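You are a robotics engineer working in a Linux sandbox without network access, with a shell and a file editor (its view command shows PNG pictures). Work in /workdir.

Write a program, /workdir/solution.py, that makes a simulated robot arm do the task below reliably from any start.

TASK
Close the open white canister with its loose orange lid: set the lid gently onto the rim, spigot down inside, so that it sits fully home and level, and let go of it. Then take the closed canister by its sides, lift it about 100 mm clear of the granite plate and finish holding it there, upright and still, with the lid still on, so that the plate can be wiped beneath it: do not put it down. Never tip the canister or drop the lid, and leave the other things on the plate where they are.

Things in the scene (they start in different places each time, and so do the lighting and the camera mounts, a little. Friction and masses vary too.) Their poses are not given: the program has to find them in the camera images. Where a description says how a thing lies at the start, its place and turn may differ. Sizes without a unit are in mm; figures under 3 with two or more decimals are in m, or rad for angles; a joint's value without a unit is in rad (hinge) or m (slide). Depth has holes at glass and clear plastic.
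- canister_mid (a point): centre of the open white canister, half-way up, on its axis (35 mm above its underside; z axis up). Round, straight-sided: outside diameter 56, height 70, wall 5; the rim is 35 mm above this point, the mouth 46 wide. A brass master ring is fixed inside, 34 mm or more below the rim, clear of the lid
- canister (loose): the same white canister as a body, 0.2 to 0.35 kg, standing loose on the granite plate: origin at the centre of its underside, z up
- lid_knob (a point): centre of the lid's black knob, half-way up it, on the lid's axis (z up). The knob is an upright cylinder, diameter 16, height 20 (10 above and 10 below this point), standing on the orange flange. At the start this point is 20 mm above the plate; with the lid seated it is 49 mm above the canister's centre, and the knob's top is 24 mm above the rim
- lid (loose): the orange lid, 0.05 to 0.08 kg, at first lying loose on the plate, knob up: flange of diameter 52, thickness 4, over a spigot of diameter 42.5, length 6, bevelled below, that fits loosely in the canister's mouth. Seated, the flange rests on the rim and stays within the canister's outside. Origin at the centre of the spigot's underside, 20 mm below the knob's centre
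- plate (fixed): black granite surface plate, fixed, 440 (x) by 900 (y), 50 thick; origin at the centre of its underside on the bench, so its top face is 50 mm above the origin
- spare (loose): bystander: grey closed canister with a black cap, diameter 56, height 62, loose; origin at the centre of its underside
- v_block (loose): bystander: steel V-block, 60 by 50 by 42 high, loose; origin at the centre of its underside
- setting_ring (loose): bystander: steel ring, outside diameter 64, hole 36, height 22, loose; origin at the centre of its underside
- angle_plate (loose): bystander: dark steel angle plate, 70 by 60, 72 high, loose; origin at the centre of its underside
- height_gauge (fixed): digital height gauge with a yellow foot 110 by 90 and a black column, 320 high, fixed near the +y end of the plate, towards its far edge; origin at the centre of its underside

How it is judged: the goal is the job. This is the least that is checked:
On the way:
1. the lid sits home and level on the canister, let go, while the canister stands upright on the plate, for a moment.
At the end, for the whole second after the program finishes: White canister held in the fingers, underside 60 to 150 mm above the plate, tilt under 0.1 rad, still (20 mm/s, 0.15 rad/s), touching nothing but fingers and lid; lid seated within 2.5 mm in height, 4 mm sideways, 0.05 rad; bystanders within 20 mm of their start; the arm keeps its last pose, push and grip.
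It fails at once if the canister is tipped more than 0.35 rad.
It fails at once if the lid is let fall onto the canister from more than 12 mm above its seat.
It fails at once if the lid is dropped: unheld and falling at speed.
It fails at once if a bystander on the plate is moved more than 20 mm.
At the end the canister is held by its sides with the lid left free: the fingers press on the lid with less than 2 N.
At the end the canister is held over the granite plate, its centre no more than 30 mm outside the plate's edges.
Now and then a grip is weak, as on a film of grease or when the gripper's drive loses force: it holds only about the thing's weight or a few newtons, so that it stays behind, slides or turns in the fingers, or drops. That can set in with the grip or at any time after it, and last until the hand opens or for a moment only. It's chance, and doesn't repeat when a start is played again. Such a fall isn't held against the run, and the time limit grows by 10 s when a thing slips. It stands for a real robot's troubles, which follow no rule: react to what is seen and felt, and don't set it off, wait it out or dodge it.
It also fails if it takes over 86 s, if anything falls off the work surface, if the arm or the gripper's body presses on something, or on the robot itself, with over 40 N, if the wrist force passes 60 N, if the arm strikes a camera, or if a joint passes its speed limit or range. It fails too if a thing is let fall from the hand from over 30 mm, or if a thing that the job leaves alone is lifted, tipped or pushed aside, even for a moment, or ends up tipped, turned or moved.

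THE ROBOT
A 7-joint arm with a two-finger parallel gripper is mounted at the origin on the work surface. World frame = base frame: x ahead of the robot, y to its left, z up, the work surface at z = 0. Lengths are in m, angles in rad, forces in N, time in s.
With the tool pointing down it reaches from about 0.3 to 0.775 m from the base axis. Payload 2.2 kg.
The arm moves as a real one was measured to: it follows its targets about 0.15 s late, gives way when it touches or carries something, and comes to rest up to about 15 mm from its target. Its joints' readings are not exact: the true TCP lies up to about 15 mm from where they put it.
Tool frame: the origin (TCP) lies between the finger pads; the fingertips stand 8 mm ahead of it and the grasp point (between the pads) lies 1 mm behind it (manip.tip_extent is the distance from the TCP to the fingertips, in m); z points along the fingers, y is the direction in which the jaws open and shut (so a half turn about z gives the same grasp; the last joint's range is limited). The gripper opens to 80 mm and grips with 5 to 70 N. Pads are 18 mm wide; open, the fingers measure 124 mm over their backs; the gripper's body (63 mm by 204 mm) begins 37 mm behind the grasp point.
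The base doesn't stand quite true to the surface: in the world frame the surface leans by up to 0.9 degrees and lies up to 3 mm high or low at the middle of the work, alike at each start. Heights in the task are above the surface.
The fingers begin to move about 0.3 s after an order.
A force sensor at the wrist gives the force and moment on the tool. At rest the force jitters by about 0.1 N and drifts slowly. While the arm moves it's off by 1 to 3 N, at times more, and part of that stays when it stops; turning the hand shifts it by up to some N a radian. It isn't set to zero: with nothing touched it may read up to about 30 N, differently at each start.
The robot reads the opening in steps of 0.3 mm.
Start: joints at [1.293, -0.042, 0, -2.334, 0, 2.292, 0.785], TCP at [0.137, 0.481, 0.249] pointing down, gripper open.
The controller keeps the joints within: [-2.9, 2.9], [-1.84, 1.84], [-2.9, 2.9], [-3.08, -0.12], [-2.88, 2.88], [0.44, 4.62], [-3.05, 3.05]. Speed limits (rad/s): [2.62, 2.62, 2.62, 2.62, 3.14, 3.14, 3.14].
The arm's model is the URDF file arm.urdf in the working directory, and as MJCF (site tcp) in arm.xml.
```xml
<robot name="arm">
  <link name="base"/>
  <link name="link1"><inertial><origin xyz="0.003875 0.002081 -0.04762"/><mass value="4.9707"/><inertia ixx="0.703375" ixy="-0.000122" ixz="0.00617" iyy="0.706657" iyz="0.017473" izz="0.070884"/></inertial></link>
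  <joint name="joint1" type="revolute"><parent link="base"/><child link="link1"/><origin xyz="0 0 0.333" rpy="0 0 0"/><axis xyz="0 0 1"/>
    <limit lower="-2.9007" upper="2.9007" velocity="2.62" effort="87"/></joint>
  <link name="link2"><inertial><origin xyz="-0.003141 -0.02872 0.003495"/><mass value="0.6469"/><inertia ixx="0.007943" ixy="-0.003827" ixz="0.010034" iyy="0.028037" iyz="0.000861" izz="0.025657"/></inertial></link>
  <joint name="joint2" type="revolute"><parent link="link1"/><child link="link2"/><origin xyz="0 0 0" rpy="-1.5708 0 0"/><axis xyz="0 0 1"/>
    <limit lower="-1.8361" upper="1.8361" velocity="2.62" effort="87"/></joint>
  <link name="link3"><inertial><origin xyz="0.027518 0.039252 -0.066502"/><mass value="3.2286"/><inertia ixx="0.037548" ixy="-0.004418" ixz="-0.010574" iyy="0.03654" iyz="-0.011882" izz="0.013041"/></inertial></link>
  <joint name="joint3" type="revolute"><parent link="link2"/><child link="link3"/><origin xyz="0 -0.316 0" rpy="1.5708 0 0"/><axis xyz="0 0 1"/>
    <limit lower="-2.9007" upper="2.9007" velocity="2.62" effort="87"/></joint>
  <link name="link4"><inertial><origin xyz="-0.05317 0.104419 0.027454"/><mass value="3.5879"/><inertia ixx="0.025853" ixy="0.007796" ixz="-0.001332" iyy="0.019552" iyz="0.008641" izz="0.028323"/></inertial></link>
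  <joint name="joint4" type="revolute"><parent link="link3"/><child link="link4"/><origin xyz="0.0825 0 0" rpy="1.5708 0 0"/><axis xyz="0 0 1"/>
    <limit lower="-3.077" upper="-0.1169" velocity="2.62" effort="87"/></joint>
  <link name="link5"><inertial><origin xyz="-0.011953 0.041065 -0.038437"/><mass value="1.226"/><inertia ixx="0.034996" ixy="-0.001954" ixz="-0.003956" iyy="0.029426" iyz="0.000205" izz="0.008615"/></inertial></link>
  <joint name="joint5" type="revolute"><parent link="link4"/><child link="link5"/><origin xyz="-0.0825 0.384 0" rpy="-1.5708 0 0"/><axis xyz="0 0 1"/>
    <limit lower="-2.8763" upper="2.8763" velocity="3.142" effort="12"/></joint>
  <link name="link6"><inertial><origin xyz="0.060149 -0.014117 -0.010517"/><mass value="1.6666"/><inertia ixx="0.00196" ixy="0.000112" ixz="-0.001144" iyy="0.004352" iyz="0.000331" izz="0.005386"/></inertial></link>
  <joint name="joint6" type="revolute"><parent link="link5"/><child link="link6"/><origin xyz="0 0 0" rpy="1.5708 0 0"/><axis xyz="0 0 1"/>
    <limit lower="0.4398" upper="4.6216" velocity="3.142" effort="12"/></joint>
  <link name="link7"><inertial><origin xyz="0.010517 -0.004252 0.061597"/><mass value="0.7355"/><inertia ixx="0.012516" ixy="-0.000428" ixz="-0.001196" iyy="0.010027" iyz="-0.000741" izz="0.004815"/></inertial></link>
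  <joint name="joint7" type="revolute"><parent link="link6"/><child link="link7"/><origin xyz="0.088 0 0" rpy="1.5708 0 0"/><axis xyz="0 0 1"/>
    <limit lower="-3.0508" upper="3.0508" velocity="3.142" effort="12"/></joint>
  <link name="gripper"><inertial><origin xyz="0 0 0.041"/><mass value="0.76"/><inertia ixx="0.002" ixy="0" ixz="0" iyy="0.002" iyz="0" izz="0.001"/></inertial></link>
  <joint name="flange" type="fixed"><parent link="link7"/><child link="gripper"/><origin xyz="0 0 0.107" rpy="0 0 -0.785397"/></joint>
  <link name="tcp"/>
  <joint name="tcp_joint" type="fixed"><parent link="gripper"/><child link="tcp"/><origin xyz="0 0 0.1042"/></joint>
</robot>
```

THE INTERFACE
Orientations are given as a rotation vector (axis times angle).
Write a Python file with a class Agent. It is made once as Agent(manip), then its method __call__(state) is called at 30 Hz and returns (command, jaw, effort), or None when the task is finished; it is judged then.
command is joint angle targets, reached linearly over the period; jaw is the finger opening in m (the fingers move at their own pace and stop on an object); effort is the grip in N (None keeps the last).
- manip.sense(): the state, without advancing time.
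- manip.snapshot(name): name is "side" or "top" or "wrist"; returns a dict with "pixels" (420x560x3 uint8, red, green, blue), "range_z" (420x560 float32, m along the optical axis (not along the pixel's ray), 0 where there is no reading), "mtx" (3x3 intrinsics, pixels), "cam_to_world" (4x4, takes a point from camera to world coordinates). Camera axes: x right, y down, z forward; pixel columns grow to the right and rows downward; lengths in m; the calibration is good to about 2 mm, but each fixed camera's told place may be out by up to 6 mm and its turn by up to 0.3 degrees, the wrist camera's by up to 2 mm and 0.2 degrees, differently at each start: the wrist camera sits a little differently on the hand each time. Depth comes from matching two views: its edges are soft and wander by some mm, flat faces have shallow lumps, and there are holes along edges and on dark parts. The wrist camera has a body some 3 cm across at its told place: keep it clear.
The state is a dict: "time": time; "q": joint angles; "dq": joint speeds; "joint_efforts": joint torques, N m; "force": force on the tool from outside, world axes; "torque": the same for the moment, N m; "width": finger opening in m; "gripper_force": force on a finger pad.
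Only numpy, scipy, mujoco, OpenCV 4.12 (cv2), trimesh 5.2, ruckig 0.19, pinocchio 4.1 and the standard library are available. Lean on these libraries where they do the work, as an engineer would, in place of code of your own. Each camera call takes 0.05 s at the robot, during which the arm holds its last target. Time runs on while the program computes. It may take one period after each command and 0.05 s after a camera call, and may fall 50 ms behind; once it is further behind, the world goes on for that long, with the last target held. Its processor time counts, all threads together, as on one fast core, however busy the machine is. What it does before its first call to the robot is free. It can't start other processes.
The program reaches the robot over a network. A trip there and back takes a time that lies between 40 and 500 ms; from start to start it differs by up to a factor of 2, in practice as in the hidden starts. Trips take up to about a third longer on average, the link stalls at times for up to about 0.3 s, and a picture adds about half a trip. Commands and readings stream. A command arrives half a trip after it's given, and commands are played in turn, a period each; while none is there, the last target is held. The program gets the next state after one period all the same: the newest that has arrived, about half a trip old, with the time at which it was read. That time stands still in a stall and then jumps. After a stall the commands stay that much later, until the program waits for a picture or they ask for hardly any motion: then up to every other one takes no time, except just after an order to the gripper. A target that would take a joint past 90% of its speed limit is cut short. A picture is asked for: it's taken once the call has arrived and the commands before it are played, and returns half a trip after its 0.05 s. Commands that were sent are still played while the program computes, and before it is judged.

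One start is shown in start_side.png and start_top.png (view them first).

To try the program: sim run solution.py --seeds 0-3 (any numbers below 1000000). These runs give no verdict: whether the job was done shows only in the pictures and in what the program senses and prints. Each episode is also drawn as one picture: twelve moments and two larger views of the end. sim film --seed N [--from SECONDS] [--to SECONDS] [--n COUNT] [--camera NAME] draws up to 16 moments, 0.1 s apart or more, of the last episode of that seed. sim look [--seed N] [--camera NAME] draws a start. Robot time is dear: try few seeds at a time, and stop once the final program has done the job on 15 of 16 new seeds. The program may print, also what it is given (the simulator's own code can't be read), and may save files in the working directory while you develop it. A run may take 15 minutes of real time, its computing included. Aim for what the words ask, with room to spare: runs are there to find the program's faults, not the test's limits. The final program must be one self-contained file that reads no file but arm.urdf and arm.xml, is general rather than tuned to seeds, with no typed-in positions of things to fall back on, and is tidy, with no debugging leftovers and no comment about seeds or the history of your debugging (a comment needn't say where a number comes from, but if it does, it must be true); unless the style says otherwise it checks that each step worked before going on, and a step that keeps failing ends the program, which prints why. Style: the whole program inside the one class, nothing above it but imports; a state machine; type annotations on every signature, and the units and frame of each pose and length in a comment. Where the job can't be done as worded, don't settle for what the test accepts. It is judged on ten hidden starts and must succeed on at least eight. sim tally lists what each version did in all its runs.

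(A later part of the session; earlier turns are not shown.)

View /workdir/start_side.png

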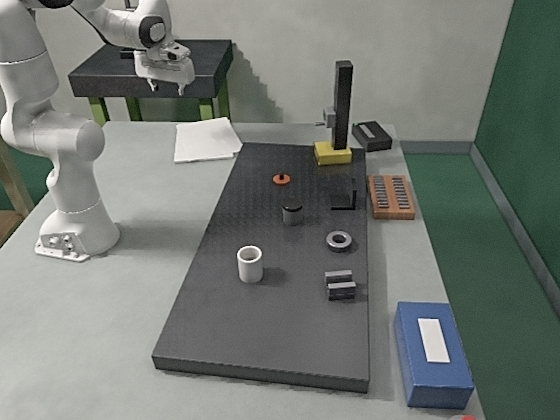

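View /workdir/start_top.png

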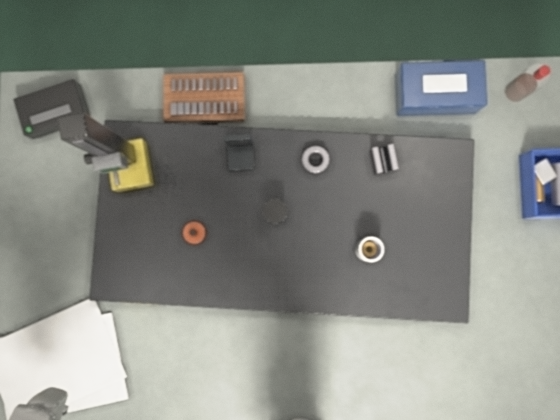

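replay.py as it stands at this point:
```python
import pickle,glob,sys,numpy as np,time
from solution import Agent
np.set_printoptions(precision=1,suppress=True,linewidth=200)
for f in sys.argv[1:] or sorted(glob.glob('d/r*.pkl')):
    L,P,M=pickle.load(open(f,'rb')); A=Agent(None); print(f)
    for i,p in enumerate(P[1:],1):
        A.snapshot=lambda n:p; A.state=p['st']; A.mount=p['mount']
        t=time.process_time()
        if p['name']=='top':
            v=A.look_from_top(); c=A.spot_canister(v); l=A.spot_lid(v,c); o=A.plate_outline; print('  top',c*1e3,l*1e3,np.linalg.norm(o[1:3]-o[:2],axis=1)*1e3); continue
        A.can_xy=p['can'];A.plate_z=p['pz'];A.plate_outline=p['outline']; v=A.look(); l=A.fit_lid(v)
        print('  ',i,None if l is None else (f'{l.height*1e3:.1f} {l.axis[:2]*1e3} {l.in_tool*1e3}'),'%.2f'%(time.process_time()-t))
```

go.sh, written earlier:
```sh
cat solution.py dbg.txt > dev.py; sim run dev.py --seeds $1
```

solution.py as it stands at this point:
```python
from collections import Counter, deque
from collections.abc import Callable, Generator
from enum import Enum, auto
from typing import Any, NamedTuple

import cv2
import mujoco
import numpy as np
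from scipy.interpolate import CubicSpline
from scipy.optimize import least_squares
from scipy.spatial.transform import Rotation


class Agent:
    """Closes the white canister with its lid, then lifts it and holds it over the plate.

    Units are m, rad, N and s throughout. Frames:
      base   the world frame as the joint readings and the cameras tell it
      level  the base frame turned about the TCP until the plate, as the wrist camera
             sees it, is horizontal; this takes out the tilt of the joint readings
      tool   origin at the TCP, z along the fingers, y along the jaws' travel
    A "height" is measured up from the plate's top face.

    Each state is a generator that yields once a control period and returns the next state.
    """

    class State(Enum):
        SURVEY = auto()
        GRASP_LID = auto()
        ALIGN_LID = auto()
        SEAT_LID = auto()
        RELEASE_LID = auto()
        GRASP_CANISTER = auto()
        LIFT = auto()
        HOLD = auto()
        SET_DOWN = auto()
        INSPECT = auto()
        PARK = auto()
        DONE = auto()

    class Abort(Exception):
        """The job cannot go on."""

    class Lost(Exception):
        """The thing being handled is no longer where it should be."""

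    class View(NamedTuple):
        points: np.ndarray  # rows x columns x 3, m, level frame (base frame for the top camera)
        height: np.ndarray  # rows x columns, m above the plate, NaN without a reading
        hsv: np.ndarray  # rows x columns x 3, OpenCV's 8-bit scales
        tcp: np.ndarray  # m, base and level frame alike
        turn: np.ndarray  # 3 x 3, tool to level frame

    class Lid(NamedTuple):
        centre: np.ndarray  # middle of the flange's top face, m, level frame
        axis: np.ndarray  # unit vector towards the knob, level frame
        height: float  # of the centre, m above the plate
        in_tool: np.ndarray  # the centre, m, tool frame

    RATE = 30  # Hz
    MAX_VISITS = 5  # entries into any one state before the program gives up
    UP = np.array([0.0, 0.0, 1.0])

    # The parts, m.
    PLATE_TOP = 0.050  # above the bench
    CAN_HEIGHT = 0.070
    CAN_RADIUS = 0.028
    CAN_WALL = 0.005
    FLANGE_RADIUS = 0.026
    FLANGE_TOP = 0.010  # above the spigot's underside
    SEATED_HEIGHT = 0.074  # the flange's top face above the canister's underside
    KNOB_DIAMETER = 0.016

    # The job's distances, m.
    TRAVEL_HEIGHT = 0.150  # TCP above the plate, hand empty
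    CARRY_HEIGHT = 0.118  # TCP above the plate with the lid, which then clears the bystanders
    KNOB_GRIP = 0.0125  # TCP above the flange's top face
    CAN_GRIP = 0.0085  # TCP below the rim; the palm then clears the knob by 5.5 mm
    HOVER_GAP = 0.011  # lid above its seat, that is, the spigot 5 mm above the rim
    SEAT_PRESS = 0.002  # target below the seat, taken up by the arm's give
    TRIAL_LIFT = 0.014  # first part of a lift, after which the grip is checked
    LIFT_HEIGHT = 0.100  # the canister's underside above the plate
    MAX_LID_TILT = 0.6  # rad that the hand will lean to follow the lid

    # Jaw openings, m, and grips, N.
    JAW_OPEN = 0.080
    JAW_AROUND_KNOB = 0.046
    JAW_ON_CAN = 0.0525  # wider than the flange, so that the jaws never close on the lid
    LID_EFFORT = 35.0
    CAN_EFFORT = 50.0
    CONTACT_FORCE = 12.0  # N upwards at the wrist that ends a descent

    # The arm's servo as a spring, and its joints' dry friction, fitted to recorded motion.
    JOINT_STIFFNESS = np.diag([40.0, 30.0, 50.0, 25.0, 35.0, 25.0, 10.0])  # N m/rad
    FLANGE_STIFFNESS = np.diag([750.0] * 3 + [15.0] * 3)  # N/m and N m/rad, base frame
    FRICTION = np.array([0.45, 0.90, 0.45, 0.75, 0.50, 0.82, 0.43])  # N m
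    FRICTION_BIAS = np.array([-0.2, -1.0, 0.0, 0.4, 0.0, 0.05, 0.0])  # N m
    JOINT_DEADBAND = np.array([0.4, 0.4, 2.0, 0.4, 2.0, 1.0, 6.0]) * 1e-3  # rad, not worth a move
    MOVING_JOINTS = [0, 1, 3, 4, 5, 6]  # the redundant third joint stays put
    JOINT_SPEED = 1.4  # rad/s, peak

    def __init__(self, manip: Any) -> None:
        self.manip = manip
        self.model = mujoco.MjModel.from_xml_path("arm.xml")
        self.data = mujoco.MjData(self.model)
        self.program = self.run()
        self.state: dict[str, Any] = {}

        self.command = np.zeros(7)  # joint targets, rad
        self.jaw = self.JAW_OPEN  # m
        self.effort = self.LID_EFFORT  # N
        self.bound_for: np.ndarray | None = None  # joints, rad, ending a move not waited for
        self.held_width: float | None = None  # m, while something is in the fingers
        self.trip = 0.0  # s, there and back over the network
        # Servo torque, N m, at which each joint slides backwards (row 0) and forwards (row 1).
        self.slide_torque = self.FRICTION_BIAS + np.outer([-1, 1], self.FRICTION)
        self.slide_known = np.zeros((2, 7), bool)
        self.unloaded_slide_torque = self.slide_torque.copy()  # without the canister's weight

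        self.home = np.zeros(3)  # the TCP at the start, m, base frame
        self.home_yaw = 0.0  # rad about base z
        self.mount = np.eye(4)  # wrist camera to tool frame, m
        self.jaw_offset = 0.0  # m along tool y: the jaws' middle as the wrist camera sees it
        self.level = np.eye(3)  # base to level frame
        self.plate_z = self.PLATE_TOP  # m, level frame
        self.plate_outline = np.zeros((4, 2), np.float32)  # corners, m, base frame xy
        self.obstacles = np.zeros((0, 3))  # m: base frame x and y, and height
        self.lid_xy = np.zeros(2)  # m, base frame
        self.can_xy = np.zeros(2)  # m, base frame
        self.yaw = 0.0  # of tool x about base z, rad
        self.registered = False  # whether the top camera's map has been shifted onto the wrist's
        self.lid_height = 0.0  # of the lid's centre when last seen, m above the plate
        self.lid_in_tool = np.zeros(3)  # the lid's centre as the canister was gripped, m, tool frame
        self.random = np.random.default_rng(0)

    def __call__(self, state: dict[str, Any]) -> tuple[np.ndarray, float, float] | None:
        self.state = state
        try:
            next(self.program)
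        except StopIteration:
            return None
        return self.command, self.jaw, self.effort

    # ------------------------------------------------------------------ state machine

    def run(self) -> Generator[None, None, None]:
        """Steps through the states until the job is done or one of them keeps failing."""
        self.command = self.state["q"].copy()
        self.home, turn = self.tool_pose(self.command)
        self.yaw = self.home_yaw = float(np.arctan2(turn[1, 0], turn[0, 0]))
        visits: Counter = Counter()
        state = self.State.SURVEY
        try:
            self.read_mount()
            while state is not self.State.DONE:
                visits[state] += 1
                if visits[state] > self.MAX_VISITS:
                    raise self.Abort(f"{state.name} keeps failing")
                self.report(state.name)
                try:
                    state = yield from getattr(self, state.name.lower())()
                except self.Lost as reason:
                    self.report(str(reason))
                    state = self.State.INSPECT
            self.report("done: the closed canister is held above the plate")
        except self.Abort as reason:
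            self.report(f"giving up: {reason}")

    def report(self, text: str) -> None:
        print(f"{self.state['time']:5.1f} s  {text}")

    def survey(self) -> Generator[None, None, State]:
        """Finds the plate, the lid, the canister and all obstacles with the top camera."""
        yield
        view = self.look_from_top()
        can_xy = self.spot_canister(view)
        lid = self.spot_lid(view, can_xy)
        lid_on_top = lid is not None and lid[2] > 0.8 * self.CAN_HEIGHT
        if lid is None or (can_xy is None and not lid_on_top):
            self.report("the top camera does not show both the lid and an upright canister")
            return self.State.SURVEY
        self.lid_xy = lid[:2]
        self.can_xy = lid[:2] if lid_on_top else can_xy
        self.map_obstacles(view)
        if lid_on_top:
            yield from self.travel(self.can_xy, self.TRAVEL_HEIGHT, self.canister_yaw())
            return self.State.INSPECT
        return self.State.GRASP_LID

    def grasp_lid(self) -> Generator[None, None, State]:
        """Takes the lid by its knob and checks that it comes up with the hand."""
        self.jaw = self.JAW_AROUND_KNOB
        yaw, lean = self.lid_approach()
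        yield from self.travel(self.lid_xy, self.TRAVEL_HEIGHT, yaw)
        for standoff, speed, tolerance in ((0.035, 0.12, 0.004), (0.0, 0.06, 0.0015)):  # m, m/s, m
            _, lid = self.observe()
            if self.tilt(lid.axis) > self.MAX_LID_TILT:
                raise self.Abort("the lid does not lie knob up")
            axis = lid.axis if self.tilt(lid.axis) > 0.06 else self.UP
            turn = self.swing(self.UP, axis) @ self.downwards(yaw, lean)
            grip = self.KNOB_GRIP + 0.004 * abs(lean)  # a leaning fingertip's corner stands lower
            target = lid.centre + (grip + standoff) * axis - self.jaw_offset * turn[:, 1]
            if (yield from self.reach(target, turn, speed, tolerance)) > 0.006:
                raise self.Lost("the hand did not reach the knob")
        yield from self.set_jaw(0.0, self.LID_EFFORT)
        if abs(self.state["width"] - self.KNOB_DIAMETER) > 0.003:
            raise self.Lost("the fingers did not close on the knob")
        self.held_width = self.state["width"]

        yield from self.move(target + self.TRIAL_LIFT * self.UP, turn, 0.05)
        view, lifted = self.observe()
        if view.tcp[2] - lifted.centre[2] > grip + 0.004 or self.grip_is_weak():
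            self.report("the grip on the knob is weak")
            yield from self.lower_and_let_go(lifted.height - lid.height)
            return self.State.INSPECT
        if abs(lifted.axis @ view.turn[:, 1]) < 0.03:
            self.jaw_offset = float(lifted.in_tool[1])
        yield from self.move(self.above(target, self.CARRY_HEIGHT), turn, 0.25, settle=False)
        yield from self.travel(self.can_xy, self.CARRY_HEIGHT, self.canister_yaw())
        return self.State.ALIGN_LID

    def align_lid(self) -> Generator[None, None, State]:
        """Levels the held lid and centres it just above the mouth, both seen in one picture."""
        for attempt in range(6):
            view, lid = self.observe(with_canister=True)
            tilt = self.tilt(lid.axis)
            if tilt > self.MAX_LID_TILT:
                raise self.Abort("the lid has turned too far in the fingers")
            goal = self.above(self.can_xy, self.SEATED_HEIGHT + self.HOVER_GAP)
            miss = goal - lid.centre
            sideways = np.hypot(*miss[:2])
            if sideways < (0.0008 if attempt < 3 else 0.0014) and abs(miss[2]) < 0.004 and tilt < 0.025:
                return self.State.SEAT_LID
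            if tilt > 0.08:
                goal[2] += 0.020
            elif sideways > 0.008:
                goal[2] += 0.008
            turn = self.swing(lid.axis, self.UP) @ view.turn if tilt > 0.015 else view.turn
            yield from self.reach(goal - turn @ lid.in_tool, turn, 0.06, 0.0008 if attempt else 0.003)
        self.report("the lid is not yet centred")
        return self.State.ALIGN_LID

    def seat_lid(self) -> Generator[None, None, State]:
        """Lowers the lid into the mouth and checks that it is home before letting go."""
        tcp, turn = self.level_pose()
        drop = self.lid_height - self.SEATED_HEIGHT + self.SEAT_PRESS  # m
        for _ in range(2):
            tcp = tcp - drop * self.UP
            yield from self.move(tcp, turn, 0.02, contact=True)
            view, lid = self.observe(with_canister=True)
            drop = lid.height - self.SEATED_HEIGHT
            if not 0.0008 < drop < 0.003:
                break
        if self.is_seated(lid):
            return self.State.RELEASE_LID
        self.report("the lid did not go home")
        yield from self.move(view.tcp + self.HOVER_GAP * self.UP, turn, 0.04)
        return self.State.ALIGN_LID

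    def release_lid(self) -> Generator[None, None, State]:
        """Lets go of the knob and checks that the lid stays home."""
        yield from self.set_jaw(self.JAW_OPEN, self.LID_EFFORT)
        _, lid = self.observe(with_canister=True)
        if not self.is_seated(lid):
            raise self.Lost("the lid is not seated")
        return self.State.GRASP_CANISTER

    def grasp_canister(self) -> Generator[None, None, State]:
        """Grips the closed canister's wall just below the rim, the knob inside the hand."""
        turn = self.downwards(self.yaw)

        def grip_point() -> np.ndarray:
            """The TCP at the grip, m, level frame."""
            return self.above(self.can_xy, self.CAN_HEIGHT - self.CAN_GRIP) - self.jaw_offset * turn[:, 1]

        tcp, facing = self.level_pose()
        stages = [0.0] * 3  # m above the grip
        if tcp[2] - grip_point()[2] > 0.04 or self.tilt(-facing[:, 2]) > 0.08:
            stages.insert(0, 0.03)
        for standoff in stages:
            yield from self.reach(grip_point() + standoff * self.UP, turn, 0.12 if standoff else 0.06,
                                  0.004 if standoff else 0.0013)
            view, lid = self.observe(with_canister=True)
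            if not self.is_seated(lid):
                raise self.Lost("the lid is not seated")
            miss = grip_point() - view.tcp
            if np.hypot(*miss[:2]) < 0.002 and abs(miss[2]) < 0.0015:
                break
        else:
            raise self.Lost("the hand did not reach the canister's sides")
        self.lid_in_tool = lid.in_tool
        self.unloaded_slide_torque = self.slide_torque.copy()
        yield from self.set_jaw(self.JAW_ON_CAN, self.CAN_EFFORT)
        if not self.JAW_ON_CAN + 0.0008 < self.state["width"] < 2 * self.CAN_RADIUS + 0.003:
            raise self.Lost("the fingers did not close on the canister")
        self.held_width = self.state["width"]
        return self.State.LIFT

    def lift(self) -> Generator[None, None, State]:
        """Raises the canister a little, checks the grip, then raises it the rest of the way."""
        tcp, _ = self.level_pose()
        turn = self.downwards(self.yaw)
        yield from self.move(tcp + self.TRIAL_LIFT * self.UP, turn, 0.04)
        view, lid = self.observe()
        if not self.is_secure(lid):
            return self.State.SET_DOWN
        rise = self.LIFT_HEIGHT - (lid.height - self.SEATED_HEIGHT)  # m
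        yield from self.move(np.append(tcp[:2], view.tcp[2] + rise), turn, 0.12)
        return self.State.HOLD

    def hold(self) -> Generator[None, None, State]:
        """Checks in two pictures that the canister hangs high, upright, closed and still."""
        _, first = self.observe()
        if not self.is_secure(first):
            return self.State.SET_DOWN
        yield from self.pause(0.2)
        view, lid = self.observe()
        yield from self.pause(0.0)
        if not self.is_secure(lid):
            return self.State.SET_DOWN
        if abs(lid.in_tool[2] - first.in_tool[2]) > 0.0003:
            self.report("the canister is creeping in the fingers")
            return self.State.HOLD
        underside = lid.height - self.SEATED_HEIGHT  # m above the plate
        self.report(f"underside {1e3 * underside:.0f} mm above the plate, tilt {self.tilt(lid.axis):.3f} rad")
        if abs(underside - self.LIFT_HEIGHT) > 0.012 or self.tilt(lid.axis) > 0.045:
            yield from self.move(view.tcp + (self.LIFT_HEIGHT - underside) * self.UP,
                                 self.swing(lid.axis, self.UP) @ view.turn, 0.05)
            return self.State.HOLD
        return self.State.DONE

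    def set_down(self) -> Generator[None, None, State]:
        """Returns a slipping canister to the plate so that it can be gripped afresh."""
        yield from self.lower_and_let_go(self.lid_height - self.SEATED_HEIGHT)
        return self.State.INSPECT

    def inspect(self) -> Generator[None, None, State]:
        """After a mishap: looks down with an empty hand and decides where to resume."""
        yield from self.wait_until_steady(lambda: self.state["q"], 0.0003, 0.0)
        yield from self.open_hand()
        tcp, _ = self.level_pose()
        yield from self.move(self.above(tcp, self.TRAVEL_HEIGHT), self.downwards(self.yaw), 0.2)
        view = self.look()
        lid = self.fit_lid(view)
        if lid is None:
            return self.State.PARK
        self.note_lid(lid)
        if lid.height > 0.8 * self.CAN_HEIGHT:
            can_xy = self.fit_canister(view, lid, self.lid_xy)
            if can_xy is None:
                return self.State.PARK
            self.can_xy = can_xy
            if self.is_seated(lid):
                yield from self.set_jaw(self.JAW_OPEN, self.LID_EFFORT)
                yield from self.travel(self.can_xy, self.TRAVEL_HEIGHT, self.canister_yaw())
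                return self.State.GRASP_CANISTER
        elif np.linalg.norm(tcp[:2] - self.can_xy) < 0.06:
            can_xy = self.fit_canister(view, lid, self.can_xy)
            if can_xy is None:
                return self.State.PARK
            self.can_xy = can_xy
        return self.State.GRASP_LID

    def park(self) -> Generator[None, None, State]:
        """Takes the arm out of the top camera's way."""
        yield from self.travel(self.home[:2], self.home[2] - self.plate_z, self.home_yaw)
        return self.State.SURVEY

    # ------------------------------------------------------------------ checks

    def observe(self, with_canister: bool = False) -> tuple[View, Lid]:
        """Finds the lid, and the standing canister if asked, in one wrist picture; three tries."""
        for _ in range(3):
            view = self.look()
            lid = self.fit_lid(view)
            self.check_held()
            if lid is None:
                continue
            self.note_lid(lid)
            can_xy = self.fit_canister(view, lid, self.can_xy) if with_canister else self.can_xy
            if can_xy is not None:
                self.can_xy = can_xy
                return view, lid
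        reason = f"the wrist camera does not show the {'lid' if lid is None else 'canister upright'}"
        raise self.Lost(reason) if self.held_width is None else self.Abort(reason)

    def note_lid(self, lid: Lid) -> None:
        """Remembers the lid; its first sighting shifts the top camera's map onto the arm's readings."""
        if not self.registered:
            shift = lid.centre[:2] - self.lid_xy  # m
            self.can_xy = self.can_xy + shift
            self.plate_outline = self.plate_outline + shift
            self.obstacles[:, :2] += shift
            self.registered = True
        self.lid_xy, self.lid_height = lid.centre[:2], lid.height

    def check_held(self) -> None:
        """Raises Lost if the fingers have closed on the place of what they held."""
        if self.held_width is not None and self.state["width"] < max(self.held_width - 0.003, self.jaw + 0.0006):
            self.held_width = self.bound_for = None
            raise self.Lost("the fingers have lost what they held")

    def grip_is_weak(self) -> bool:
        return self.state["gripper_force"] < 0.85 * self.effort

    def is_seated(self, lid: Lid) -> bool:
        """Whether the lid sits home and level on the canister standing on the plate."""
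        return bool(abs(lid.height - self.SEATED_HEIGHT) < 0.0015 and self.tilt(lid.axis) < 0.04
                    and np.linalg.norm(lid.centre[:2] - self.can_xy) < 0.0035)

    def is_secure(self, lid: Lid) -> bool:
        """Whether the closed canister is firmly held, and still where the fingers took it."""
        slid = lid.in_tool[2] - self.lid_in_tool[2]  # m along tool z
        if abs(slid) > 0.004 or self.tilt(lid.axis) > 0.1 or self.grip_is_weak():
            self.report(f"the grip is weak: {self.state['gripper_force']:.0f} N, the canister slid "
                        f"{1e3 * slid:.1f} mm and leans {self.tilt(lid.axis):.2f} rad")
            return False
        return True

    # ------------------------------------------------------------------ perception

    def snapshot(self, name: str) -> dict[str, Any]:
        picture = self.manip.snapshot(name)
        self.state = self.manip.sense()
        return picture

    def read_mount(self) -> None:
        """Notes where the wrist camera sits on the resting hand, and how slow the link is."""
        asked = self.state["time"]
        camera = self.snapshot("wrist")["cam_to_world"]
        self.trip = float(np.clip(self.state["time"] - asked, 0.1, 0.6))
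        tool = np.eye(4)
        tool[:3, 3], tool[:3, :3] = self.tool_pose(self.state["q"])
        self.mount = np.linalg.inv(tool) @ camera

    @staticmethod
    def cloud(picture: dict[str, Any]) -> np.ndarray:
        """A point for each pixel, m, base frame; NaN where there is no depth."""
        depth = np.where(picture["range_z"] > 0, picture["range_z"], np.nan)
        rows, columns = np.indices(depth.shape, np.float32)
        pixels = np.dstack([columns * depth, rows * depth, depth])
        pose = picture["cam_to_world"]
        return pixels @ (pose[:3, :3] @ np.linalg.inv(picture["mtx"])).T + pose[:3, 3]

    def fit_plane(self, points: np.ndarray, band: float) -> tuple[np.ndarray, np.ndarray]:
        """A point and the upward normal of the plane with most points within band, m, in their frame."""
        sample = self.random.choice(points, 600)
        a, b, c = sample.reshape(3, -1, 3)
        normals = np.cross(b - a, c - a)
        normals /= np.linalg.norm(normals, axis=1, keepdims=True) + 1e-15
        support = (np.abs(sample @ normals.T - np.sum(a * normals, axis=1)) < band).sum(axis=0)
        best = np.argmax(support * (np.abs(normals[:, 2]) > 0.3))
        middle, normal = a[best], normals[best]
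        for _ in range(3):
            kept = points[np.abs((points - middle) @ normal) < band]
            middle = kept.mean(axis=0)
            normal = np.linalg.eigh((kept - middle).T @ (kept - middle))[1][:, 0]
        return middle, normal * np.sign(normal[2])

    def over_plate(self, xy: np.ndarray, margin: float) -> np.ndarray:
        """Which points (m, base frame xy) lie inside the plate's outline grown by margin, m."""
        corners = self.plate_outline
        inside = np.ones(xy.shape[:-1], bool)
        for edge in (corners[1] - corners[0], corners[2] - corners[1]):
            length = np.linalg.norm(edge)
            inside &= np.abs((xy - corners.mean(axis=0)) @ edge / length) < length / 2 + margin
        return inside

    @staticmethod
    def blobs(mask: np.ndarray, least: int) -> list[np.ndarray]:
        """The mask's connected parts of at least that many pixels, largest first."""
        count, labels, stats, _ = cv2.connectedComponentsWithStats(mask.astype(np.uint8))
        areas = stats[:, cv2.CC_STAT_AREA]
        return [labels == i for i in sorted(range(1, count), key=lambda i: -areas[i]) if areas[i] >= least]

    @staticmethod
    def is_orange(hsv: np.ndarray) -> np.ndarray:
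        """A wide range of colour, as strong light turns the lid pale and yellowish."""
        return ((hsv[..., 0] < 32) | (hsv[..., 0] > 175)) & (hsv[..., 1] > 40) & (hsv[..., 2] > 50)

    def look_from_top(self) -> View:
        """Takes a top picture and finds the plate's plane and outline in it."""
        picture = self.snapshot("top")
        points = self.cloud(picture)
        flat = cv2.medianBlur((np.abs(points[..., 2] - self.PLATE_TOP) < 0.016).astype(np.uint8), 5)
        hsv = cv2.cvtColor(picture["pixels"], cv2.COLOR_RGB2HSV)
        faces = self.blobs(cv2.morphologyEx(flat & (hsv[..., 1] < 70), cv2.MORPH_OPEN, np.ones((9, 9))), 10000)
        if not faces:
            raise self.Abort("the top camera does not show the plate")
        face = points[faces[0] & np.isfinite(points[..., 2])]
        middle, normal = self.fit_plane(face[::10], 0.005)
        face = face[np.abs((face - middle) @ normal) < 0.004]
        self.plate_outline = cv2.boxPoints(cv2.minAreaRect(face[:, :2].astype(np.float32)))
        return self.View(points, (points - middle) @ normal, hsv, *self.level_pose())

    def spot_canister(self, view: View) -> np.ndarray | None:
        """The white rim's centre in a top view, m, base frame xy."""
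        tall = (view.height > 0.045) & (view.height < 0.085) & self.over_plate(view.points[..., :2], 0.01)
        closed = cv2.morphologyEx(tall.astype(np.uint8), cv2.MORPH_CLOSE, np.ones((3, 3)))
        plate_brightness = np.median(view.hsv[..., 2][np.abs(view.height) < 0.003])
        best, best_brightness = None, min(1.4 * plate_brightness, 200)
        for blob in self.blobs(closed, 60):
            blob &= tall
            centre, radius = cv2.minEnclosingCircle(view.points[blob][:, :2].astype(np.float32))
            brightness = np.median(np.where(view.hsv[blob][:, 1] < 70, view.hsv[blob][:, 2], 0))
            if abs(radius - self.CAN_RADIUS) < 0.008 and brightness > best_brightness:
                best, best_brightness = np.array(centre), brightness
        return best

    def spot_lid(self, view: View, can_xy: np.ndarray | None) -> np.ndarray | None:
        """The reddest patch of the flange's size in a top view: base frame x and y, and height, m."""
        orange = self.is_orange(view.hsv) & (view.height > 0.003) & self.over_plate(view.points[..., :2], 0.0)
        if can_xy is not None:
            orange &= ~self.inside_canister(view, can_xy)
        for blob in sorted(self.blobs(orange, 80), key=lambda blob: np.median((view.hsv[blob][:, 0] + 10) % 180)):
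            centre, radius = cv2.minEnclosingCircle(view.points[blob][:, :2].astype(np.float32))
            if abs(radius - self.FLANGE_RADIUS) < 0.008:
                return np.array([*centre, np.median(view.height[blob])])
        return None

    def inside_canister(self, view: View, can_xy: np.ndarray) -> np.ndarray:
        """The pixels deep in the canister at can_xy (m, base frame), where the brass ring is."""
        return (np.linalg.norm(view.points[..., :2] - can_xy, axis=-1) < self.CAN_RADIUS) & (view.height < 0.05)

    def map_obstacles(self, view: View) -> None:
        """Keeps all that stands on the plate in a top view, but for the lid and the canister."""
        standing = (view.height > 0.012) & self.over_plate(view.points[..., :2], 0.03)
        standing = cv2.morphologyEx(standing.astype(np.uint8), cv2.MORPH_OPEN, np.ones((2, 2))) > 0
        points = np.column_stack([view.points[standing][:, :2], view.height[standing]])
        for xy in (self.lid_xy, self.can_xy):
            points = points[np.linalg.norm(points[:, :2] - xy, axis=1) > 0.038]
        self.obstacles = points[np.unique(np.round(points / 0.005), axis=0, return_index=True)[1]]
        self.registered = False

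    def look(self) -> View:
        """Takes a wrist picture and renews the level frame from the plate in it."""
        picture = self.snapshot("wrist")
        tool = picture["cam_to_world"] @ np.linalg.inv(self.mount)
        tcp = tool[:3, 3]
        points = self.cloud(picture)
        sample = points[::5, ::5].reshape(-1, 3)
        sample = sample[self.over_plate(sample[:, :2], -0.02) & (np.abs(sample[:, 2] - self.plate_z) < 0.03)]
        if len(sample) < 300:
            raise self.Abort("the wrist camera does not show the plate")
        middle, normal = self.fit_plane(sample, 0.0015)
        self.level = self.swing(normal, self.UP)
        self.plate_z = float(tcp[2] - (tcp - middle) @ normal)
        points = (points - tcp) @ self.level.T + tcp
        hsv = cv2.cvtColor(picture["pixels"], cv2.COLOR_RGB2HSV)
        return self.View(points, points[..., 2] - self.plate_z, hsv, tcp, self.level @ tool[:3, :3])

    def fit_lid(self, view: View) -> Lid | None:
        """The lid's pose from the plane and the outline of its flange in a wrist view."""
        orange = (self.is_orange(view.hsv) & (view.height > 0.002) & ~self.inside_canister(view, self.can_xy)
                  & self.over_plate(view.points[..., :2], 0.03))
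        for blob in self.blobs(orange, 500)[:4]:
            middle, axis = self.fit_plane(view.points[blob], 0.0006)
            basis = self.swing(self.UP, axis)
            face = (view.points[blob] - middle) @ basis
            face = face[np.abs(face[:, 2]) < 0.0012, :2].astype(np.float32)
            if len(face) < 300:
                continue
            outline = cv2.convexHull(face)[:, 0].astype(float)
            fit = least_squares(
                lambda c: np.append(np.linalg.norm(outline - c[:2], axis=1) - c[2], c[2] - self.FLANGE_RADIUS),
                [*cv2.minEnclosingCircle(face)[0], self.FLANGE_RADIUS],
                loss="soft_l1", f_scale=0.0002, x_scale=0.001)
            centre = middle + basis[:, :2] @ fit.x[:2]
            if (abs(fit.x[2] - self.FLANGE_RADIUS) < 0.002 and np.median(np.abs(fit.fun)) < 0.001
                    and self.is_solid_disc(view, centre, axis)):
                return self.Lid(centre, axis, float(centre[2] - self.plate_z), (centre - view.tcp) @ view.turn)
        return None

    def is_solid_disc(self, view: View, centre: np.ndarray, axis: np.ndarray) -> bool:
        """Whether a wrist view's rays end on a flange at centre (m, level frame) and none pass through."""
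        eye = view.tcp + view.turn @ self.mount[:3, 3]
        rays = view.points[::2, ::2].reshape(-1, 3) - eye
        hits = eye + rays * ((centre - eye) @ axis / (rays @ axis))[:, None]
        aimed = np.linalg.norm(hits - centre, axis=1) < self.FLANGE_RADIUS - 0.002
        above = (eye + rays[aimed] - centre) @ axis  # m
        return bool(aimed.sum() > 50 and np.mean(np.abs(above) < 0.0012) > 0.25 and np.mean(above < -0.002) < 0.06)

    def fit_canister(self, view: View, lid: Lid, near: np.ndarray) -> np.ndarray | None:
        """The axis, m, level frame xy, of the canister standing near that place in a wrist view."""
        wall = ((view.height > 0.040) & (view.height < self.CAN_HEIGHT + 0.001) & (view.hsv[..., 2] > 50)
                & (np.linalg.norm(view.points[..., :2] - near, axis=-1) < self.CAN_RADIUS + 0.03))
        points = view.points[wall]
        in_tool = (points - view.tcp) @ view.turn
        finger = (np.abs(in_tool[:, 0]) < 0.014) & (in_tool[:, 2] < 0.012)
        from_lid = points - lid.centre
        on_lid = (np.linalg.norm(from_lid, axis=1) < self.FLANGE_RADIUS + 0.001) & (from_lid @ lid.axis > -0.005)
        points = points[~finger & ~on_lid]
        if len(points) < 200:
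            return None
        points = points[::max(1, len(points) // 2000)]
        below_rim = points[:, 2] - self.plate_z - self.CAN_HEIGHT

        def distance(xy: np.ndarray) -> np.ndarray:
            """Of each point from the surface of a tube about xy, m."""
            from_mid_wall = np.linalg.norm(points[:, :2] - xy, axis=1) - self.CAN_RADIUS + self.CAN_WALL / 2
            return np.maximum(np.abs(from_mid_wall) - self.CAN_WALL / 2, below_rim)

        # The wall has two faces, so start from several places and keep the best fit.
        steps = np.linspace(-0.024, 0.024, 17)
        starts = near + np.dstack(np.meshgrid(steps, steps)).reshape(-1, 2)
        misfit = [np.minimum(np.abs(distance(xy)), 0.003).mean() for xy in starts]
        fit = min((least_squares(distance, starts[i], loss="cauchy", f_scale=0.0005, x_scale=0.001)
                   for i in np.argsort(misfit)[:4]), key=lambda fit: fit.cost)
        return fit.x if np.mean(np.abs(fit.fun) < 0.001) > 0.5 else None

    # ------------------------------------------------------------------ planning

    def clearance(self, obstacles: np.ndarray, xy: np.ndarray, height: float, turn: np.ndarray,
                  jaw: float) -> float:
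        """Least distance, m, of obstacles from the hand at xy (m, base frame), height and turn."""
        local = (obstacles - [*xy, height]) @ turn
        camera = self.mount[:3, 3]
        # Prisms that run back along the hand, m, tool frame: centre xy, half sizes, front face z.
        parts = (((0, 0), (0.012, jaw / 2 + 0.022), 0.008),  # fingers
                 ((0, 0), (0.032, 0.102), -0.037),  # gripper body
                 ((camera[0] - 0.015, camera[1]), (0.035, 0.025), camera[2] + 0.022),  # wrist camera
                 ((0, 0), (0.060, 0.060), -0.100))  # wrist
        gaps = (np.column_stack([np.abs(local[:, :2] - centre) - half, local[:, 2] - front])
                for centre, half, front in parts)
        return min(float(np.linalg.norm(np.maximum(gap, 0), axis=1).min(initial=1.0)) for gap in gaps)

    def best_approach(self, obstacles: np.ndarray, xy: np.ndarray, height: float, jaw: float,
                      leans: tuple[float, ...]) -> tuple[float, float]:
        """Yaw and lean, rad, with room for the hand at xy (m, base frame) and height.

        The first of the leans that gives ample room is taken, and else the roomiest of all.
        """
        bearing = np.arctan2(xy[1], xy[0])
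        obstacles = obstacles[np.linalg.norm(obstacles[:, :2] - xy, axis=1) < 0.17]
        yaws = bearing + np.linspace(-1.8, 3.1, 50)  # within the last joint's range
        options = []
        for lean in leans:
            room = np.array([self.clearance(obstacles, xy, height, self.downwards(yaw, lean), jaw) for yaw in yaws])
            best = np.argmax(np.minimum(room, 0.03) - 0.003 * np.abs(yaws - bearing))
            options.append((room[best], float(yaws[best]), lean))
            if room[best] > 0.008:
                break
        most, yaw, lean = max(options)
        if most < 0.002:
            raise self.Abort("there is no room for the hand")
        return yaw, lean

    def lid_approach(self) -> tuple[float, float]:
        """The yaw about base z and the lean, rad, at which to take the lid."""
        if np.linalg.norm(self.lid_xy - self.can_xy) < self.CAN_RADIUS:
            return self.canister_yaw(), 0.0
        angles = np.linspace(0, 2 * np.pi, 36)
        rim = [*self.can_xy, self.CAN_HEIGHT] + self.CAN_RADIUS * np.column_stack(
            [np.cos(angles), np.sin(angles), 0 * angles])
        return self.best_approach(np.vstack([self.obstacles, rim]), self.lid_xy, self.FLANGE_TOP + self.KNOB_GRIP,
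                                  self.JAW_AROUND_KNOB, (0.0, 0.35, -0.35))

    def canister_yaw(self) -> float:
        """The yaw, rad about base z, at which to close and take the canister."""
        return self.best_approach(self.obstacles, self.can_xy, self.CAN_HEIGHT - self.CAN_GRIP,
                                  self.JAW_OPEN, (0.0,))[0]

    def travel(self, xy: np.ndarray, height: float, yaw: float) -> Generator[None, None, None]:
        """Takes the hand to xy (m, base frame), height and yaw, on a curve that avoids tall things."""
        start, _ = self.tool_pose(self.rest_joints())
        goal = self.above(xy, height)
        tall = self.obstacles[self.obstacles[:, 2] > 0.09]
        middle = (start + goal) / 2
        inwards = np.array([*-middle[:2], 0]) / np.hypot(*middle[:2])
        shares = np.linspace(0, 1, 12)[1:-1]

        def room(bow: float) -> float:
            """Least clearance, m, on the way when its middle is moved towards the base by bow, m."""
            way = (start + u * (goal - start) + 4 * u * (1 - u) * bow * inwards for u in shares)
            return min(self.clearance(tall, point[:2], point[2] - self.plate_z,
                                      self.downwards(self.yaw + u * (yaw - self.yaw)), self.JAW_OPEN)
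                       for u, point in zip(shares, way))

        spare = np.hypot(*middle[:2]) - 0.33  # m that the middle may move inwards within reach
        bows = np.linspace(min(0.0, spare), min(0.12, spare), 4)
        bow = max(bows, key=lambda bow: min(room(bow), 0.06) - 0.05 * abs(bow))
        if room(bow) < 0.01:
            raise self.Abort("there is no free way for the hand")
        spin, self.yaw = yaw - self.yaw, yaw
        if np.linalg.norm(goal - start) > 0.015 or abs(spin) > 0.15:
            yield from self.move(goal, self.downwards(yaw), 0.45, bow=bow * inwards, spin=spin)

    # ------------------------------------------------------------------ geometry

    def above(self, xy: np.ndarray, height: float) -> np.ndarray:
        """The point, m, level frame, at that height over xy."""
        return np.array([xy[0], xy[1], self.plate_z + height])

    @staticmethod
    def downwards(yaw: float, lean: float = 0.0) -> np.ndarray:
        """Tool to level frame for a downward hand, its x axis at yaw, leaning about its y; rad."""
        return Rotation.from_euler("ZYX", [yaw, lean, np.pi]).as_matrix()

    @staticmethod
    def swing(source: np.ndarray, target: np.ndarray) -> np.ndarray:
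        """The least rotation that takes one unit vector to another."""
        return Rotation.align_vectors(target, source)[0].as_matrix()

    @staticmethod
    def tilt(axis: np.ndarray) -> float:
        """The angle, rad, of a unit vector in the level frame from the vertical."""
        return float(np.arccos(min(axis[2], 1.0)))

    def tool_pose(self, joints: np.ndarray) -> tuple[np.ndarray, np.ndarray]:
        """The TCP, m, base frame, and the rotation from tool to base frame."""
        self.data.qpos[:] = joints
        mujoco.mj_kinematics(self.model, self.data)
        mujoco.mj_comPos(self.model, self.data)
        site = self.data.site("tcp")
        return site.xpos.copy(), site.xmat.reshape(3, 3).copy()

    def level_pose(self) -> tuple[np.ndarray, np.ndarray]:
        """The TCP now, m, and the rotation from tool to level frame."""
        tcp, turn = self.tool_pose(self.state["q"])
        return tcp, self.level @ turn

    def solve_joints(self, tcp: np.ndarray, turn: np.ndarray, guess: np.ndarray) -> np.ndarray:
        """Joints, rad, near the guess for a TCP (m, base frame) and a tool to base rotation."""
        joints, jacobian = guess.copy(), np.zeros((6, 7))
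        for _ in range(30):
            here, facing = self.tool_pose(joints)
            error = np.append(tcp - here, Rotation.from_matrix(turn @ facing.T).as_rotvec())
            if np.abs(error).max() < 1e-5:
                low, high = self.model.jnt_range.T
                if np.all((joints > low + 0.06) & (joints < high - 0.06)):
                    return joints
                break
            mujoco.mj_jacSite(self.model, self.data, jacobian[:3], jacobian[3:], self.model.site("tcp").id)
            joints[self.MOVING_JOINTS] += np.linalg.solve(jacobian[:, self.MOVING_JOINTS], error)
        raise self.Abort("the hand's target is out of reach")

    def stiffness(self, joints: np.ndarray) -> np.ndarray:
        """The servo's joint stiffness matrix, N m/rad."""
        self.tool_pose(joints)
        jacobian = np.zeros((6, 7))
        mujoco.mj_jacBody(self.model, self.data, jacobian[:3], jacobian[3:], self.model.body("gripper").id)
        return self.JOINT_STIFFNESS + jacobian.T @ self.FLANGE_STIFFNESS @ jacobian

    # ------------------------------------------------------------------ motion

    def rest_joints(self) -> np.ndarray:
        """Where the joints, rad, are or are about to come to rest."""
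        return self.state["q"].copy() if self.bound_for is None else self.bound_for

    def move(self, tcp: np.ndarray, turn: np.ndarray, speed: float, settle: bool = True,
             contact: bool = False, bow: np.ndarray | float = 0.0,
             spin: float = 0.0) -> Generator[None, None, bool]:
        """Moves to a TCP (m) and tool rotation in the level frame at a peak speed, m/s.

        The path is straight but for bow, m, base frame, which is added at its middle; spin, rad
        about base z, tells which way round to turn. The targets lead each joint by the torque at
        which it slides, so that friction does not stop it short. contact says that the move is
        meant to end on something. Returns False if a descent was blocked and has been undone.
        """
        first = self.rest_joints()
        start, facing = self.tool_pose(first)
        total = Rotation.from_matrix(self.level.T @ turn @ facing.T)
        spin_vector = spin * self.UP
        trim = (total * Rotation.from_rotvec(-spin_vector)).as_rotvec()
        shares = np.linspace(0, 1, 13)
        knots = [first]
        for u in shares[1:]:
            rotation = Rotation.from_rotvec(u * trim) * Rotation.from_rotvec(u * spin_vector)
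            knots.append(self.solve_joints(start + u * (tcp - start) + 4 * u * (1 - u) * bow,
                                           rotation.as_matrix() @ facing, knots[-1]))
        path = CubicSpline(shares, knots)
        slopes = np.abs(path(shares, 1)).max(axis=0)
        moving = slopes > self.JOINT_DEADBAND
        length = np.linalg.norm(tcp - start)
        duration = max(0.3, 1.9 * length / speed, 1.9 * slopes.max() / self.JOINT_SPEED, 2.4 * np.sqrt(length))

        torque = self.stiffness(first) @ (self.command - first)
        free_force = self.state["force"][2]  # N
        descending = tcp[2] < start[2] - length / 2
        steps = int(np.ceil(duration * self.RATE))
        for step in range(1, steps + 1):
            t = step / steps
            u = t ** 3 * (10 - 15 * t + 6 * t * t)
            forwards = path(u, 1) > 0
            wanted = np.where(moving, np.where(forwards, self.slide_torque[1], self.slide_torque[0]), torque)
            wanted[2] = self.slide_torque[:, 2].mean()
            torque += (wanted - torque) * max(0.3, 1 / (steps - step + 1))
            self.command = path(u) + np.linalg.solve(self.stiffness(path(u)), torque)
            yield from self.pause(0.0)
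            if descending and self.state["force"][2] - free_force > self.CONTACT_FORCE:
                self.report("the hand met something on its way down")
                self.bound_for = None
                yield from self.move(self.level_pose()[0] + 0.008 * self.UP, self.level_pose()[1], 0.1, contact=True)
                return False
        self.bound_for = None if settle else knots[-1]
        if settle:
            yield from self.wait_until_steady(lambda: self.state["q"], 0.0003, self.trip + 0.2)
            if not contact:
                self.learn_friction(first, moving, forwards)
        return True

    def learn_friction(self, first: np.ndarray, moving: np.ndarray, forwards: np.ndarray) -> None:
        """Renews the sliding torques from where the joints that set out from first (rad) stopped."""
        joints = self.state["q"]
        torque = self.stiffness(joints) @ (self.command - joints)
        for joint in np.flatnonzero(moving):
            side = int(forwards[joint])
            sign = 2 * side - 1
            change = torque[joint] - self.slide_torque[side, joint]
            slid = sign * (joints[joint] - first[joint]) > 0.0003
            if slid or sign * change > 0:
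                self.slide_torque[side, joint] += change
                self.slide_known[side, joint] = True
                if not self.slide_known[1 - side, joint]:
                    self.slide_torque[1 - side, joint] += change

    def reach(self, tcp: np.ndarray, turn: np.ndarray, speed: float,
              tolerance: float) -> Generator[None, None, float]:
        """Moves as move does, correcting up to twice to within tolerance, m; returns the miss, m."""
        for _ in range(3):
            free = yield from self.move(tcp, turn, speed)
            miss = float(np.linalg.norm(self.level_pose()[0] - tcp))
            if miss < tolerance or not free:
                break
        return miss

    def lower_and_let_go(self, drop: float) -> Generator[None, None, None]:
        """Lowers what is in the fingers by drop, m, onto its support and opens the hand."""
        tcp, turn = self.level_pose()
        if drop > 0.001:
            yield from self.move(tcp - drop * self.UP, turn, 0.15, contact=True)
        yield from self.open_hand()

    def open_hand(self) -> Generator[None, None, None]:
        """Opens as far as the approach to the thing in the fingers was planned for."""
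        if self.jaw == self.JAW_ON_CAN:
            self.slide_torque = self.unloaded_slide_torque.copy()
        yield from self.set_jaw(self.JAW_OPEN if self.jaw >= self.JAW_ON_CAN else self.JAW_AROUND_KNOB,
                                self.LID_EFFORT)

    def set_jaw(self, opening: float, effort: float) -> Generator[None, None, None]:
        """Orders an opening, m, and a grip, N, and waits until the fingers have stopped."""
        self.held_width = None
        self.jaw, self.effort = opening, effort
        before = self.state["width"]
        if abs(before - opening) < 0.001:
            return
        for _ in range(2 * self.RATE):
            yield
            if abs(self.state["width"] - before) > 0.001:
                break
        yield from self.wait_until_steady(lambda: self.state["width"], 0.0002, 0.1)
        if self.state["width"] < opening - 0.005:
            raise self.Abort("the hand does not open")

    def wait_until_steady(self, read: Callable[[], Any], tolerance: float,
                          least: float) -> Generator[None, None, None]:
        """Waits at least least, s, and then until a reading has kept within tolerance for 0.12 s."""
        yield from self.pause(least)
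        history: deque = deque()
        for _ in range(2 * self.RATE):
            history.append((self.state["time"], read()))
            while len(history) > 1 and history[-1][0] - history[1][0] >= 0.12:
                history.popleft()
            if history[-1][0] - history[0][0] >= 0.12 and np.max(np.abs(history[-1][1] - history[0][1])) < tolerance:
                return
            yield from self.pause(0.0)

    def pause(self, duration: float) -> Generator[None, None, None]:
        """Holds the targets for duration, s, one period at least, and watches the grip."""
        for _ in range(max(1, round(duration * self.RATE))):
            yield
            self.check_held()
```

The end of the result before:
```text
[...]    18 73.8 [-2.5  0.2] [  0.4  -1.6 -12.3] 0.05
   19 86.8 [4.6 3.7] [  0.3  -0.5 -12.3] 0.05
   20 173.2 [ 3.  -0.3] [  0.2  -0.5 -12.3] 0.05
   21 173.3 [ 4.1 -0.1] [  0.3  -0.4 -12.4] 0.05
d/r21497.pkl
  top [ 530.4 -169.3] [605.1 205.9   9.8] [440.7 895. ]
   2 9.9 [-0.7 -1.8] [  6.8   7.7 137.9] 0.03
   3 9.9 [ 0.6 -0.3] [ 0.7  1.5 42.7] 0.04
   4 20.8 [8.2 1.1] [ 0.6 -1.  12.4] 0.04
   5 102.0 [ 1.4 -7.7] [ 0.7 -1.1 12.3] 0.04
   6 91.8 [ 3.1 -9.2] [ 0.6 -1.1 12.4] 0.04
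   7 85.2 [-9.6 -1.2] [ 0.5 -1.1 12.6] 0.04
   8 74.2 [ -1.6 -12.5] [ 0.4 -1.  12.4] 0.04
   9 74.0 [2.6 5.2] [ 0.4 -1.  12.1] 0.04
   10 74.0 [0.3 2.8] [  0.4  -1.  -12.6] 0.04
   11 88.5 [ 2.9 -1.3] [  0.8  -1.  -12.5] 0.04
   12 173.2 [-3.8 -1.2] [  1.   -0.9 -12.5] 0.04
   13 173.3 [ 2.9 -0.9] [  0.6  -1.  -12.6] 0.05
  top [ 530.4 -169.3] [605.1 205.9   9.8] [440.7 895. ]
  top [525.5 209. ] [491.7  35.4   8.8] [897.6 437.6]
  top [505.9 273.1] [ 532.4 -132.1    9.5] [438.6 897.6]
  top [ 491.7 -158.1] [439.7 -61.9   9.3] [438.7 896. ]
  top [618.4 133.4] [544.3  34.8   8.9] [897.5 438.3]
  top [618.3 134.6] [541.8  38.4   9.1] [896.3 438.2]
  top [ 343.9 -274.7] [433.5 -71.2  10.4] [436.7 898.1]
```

```bash
cd /workdir; sed -i 's/view.points\[blob\], 0.0006)/view.points[blob], 0.0011)/; s/^        for _ in range(3):\n            kept/X/' solution.py; python - <<'E'
s=open('solution.py').read()
s=s.replace("for _ in range(3):\n            kept","for _ in range(5):\n            kept"); open('solution.py','w').write(s)
E
python replay.py d/r21497.pkl; cat > sum.sh <<'E'
grep -v -E "mv err|  p[0-9]+ lid|   can \[|printed:|drawn|_LID$|GRASP_CANISTER$|LIFT$|HOLD$|SURVEY$" o.txt | sed 's/(forces smoothed.*limit)//; s/slide.*//' | cut -c1-150
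E
sh go.sh 3,7-13 > o.txt; sh sum.sh
```

```text
d/r21497.pkl
  top [ 530.4 -169.3] [605.1 205.9   9.8] [440.7 895. ]
   2 9.9 [1.5 1.9] [  6.9   7.7 137.9] 0.04
   3 9.9 [-1.3 -0.4] [ 0.6  1.5 42.7] 0.04
   4 20.8 [9.6 3.4] [ 0.6 -1.  12.4] 0.04
   5 101.9 [-0.2 -9.3] [ 0.7 -1.1 12.4] 0.04
   6 91.8 [  2.5 -10.4] [ 0.6 -1.1 12.4] 0.04
   7 85.3 [ 0.7 -9.6] [ 0.6 -1.1 12.4] 0.04
   8 74.1 [-0.4 -6.7] [ 0.4 -1.  12.4] 0.04
   9 74.0 [2.4 0.3] [ 0.4 -1.  12.2] 0.04
   10 74.0 [3.6 0.2] [  0.5  -1.  -12.6] 0.05
   11 88.5 [ 7.4 -0.8] [  0.6  -1.  -12.6] 0.05
   12 173.2 [ 0.  -1.9] [  0.9  -0.9 -12.5] 0.05
   13 173.3 [ 1.8 -1.5] [  0.6  -1.  -12.5] 0.05
seed 3: ran (44.02 s, 0.8 s of it while the program computed)
  peaks : {'wrist_N': 4.51, 'joint_speed': 0.39}
          yaw 0.16 lean 0.00 room 23 [0.54 0.03]
     10.9 s  the grip on the knob is weak
     13.1 s  INSPECT
          yaw 0.07 lean 0.00 room 22 [0.55 0.04]
          yaw 0.21 lean 0.00 room 44 [0.62 0.13]
     42.5 s  underside 99 mm above the plate, tilt 0.003 rad
     42.5 s  done: the closed canister is held above the plate
    rec 8640 trip 0.225 
seed 7: ran (33.49 s, 0.78 s of it while the program computed)
  peaks : {'wrist_N': 3.58, 'joint_speed': 0.37}
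          yaw 0.09 lean 0.00 room 46 [0.59 0.05]
          yaw 0.37 lean 0.00 room 79 [0.59 0.23]
     31.9 s  underside 100 mm above the plate, tilt 0.002 rad
     31.9 s  done: the closed canister is held above the plate
    rec 5119 trip 0.3417 
seed 8: ran (35.14 s, 0.85 s of it while the program computed)
  peaks : {'wrist_N': 4.47, 'joint_speed': 0.47}
          yaw 0.08 lean 0.00 room 64 [0.5  0.04]
          yaw 0.46 lean 0.00 room 46 [0.48 0.24]
     33.5 s  underside 99 mm above the plate, tilt 0.003 rad
     33.5 s  done: the closed canister is held above the plate
    rec 365 trip 0.3917 
seed 9: ran (32.67 s, 0.77 s of it while the program computed)
  peaks : {'wrist_N': 4.28, 'joint_speed': 0.47}
          yaw -0.36 lean 0.00 room 61 [ 0.51 -0.19]
          yaw -0.01 lean 0.00 room 62 [ 0.53 -0.01]
     31.1 s  underside 100 mm above the plate, tilt 0.002 rad
     31.1 s  done: the closed canister is held above the plate
    rec 9540 trip 0.2917 
seed 10: ran (31.96 s, 0.7 s of it while the program computed)
  peaks : {'wrist_N': 3.93, 'joint_speed': 0.41}
          yaw 0.00 lean 0.00 room 73 [0.52 0.  ]
          yaw 0.37 lean 0.00 room 54 [0.56 0.21]
     30.4 s  underside 100 mm above the plate, tilt 0.004 rad
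     30.4 s  done: the closed canister is held above the plate
    rec 6133 trip 0.3 
seed 11: ran (36.16 s, 0.56 s of it while the program computed)
  peaks : {'wrist_N': 3.69, 'joint_speed': 0.51}
          yaw -0.64 lean 0.00 room 52 [ 0.39 -0.29]
          yaw 0.18 lean 0.00 room 33 [ 0.54 -0.01]
     34.6 s  underside 99 mm above the plate, tilt 0.003 rad
     34.6 s  done: the closed canister is held above the plate
    rec 14308 trip 0.3083 
seed 12: ran (34.75 s, 0.77 s of it while the program computed)
  peaks : {'wrist_N': 4.21, 'joint_speed': 0.49}
          yaw -0.35 lean 0.00 room 111 [ 0.47 -0.17]
          yaw 0.42 lean 0.00 room 39 [0.59 0.26]
     33.2 s  underside 99 mm above the plate, tilt 0.004 rad
     33.2 s  done: the closed canister is held above the plate
    rec 7454 trip 0.2833 
seed 13: ran (47.07 s, 0.73 s of it while the program computed)
  peaks : {'wrist_N': 4.01, 'joint_speed': 0.4}
          yaw 0.00 lean 0.00 room 45 [0.56 0.  ]
     12.1 s  the grip on the knob is weak
     13.3 s  INSPECT
          yaw -0.01 lean 0.00 room 45 [ 0.56 -0.01]
          yaw -0.34 lean 0.00 room 44 [ 0.5  -0.18]
     45.5 s  underside 99 mm above the plate, tilt 0.002 rad
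     45.5 s  done: the closed canister is held above the plate
    rec 4573 trip 0.3167 
8 run
```

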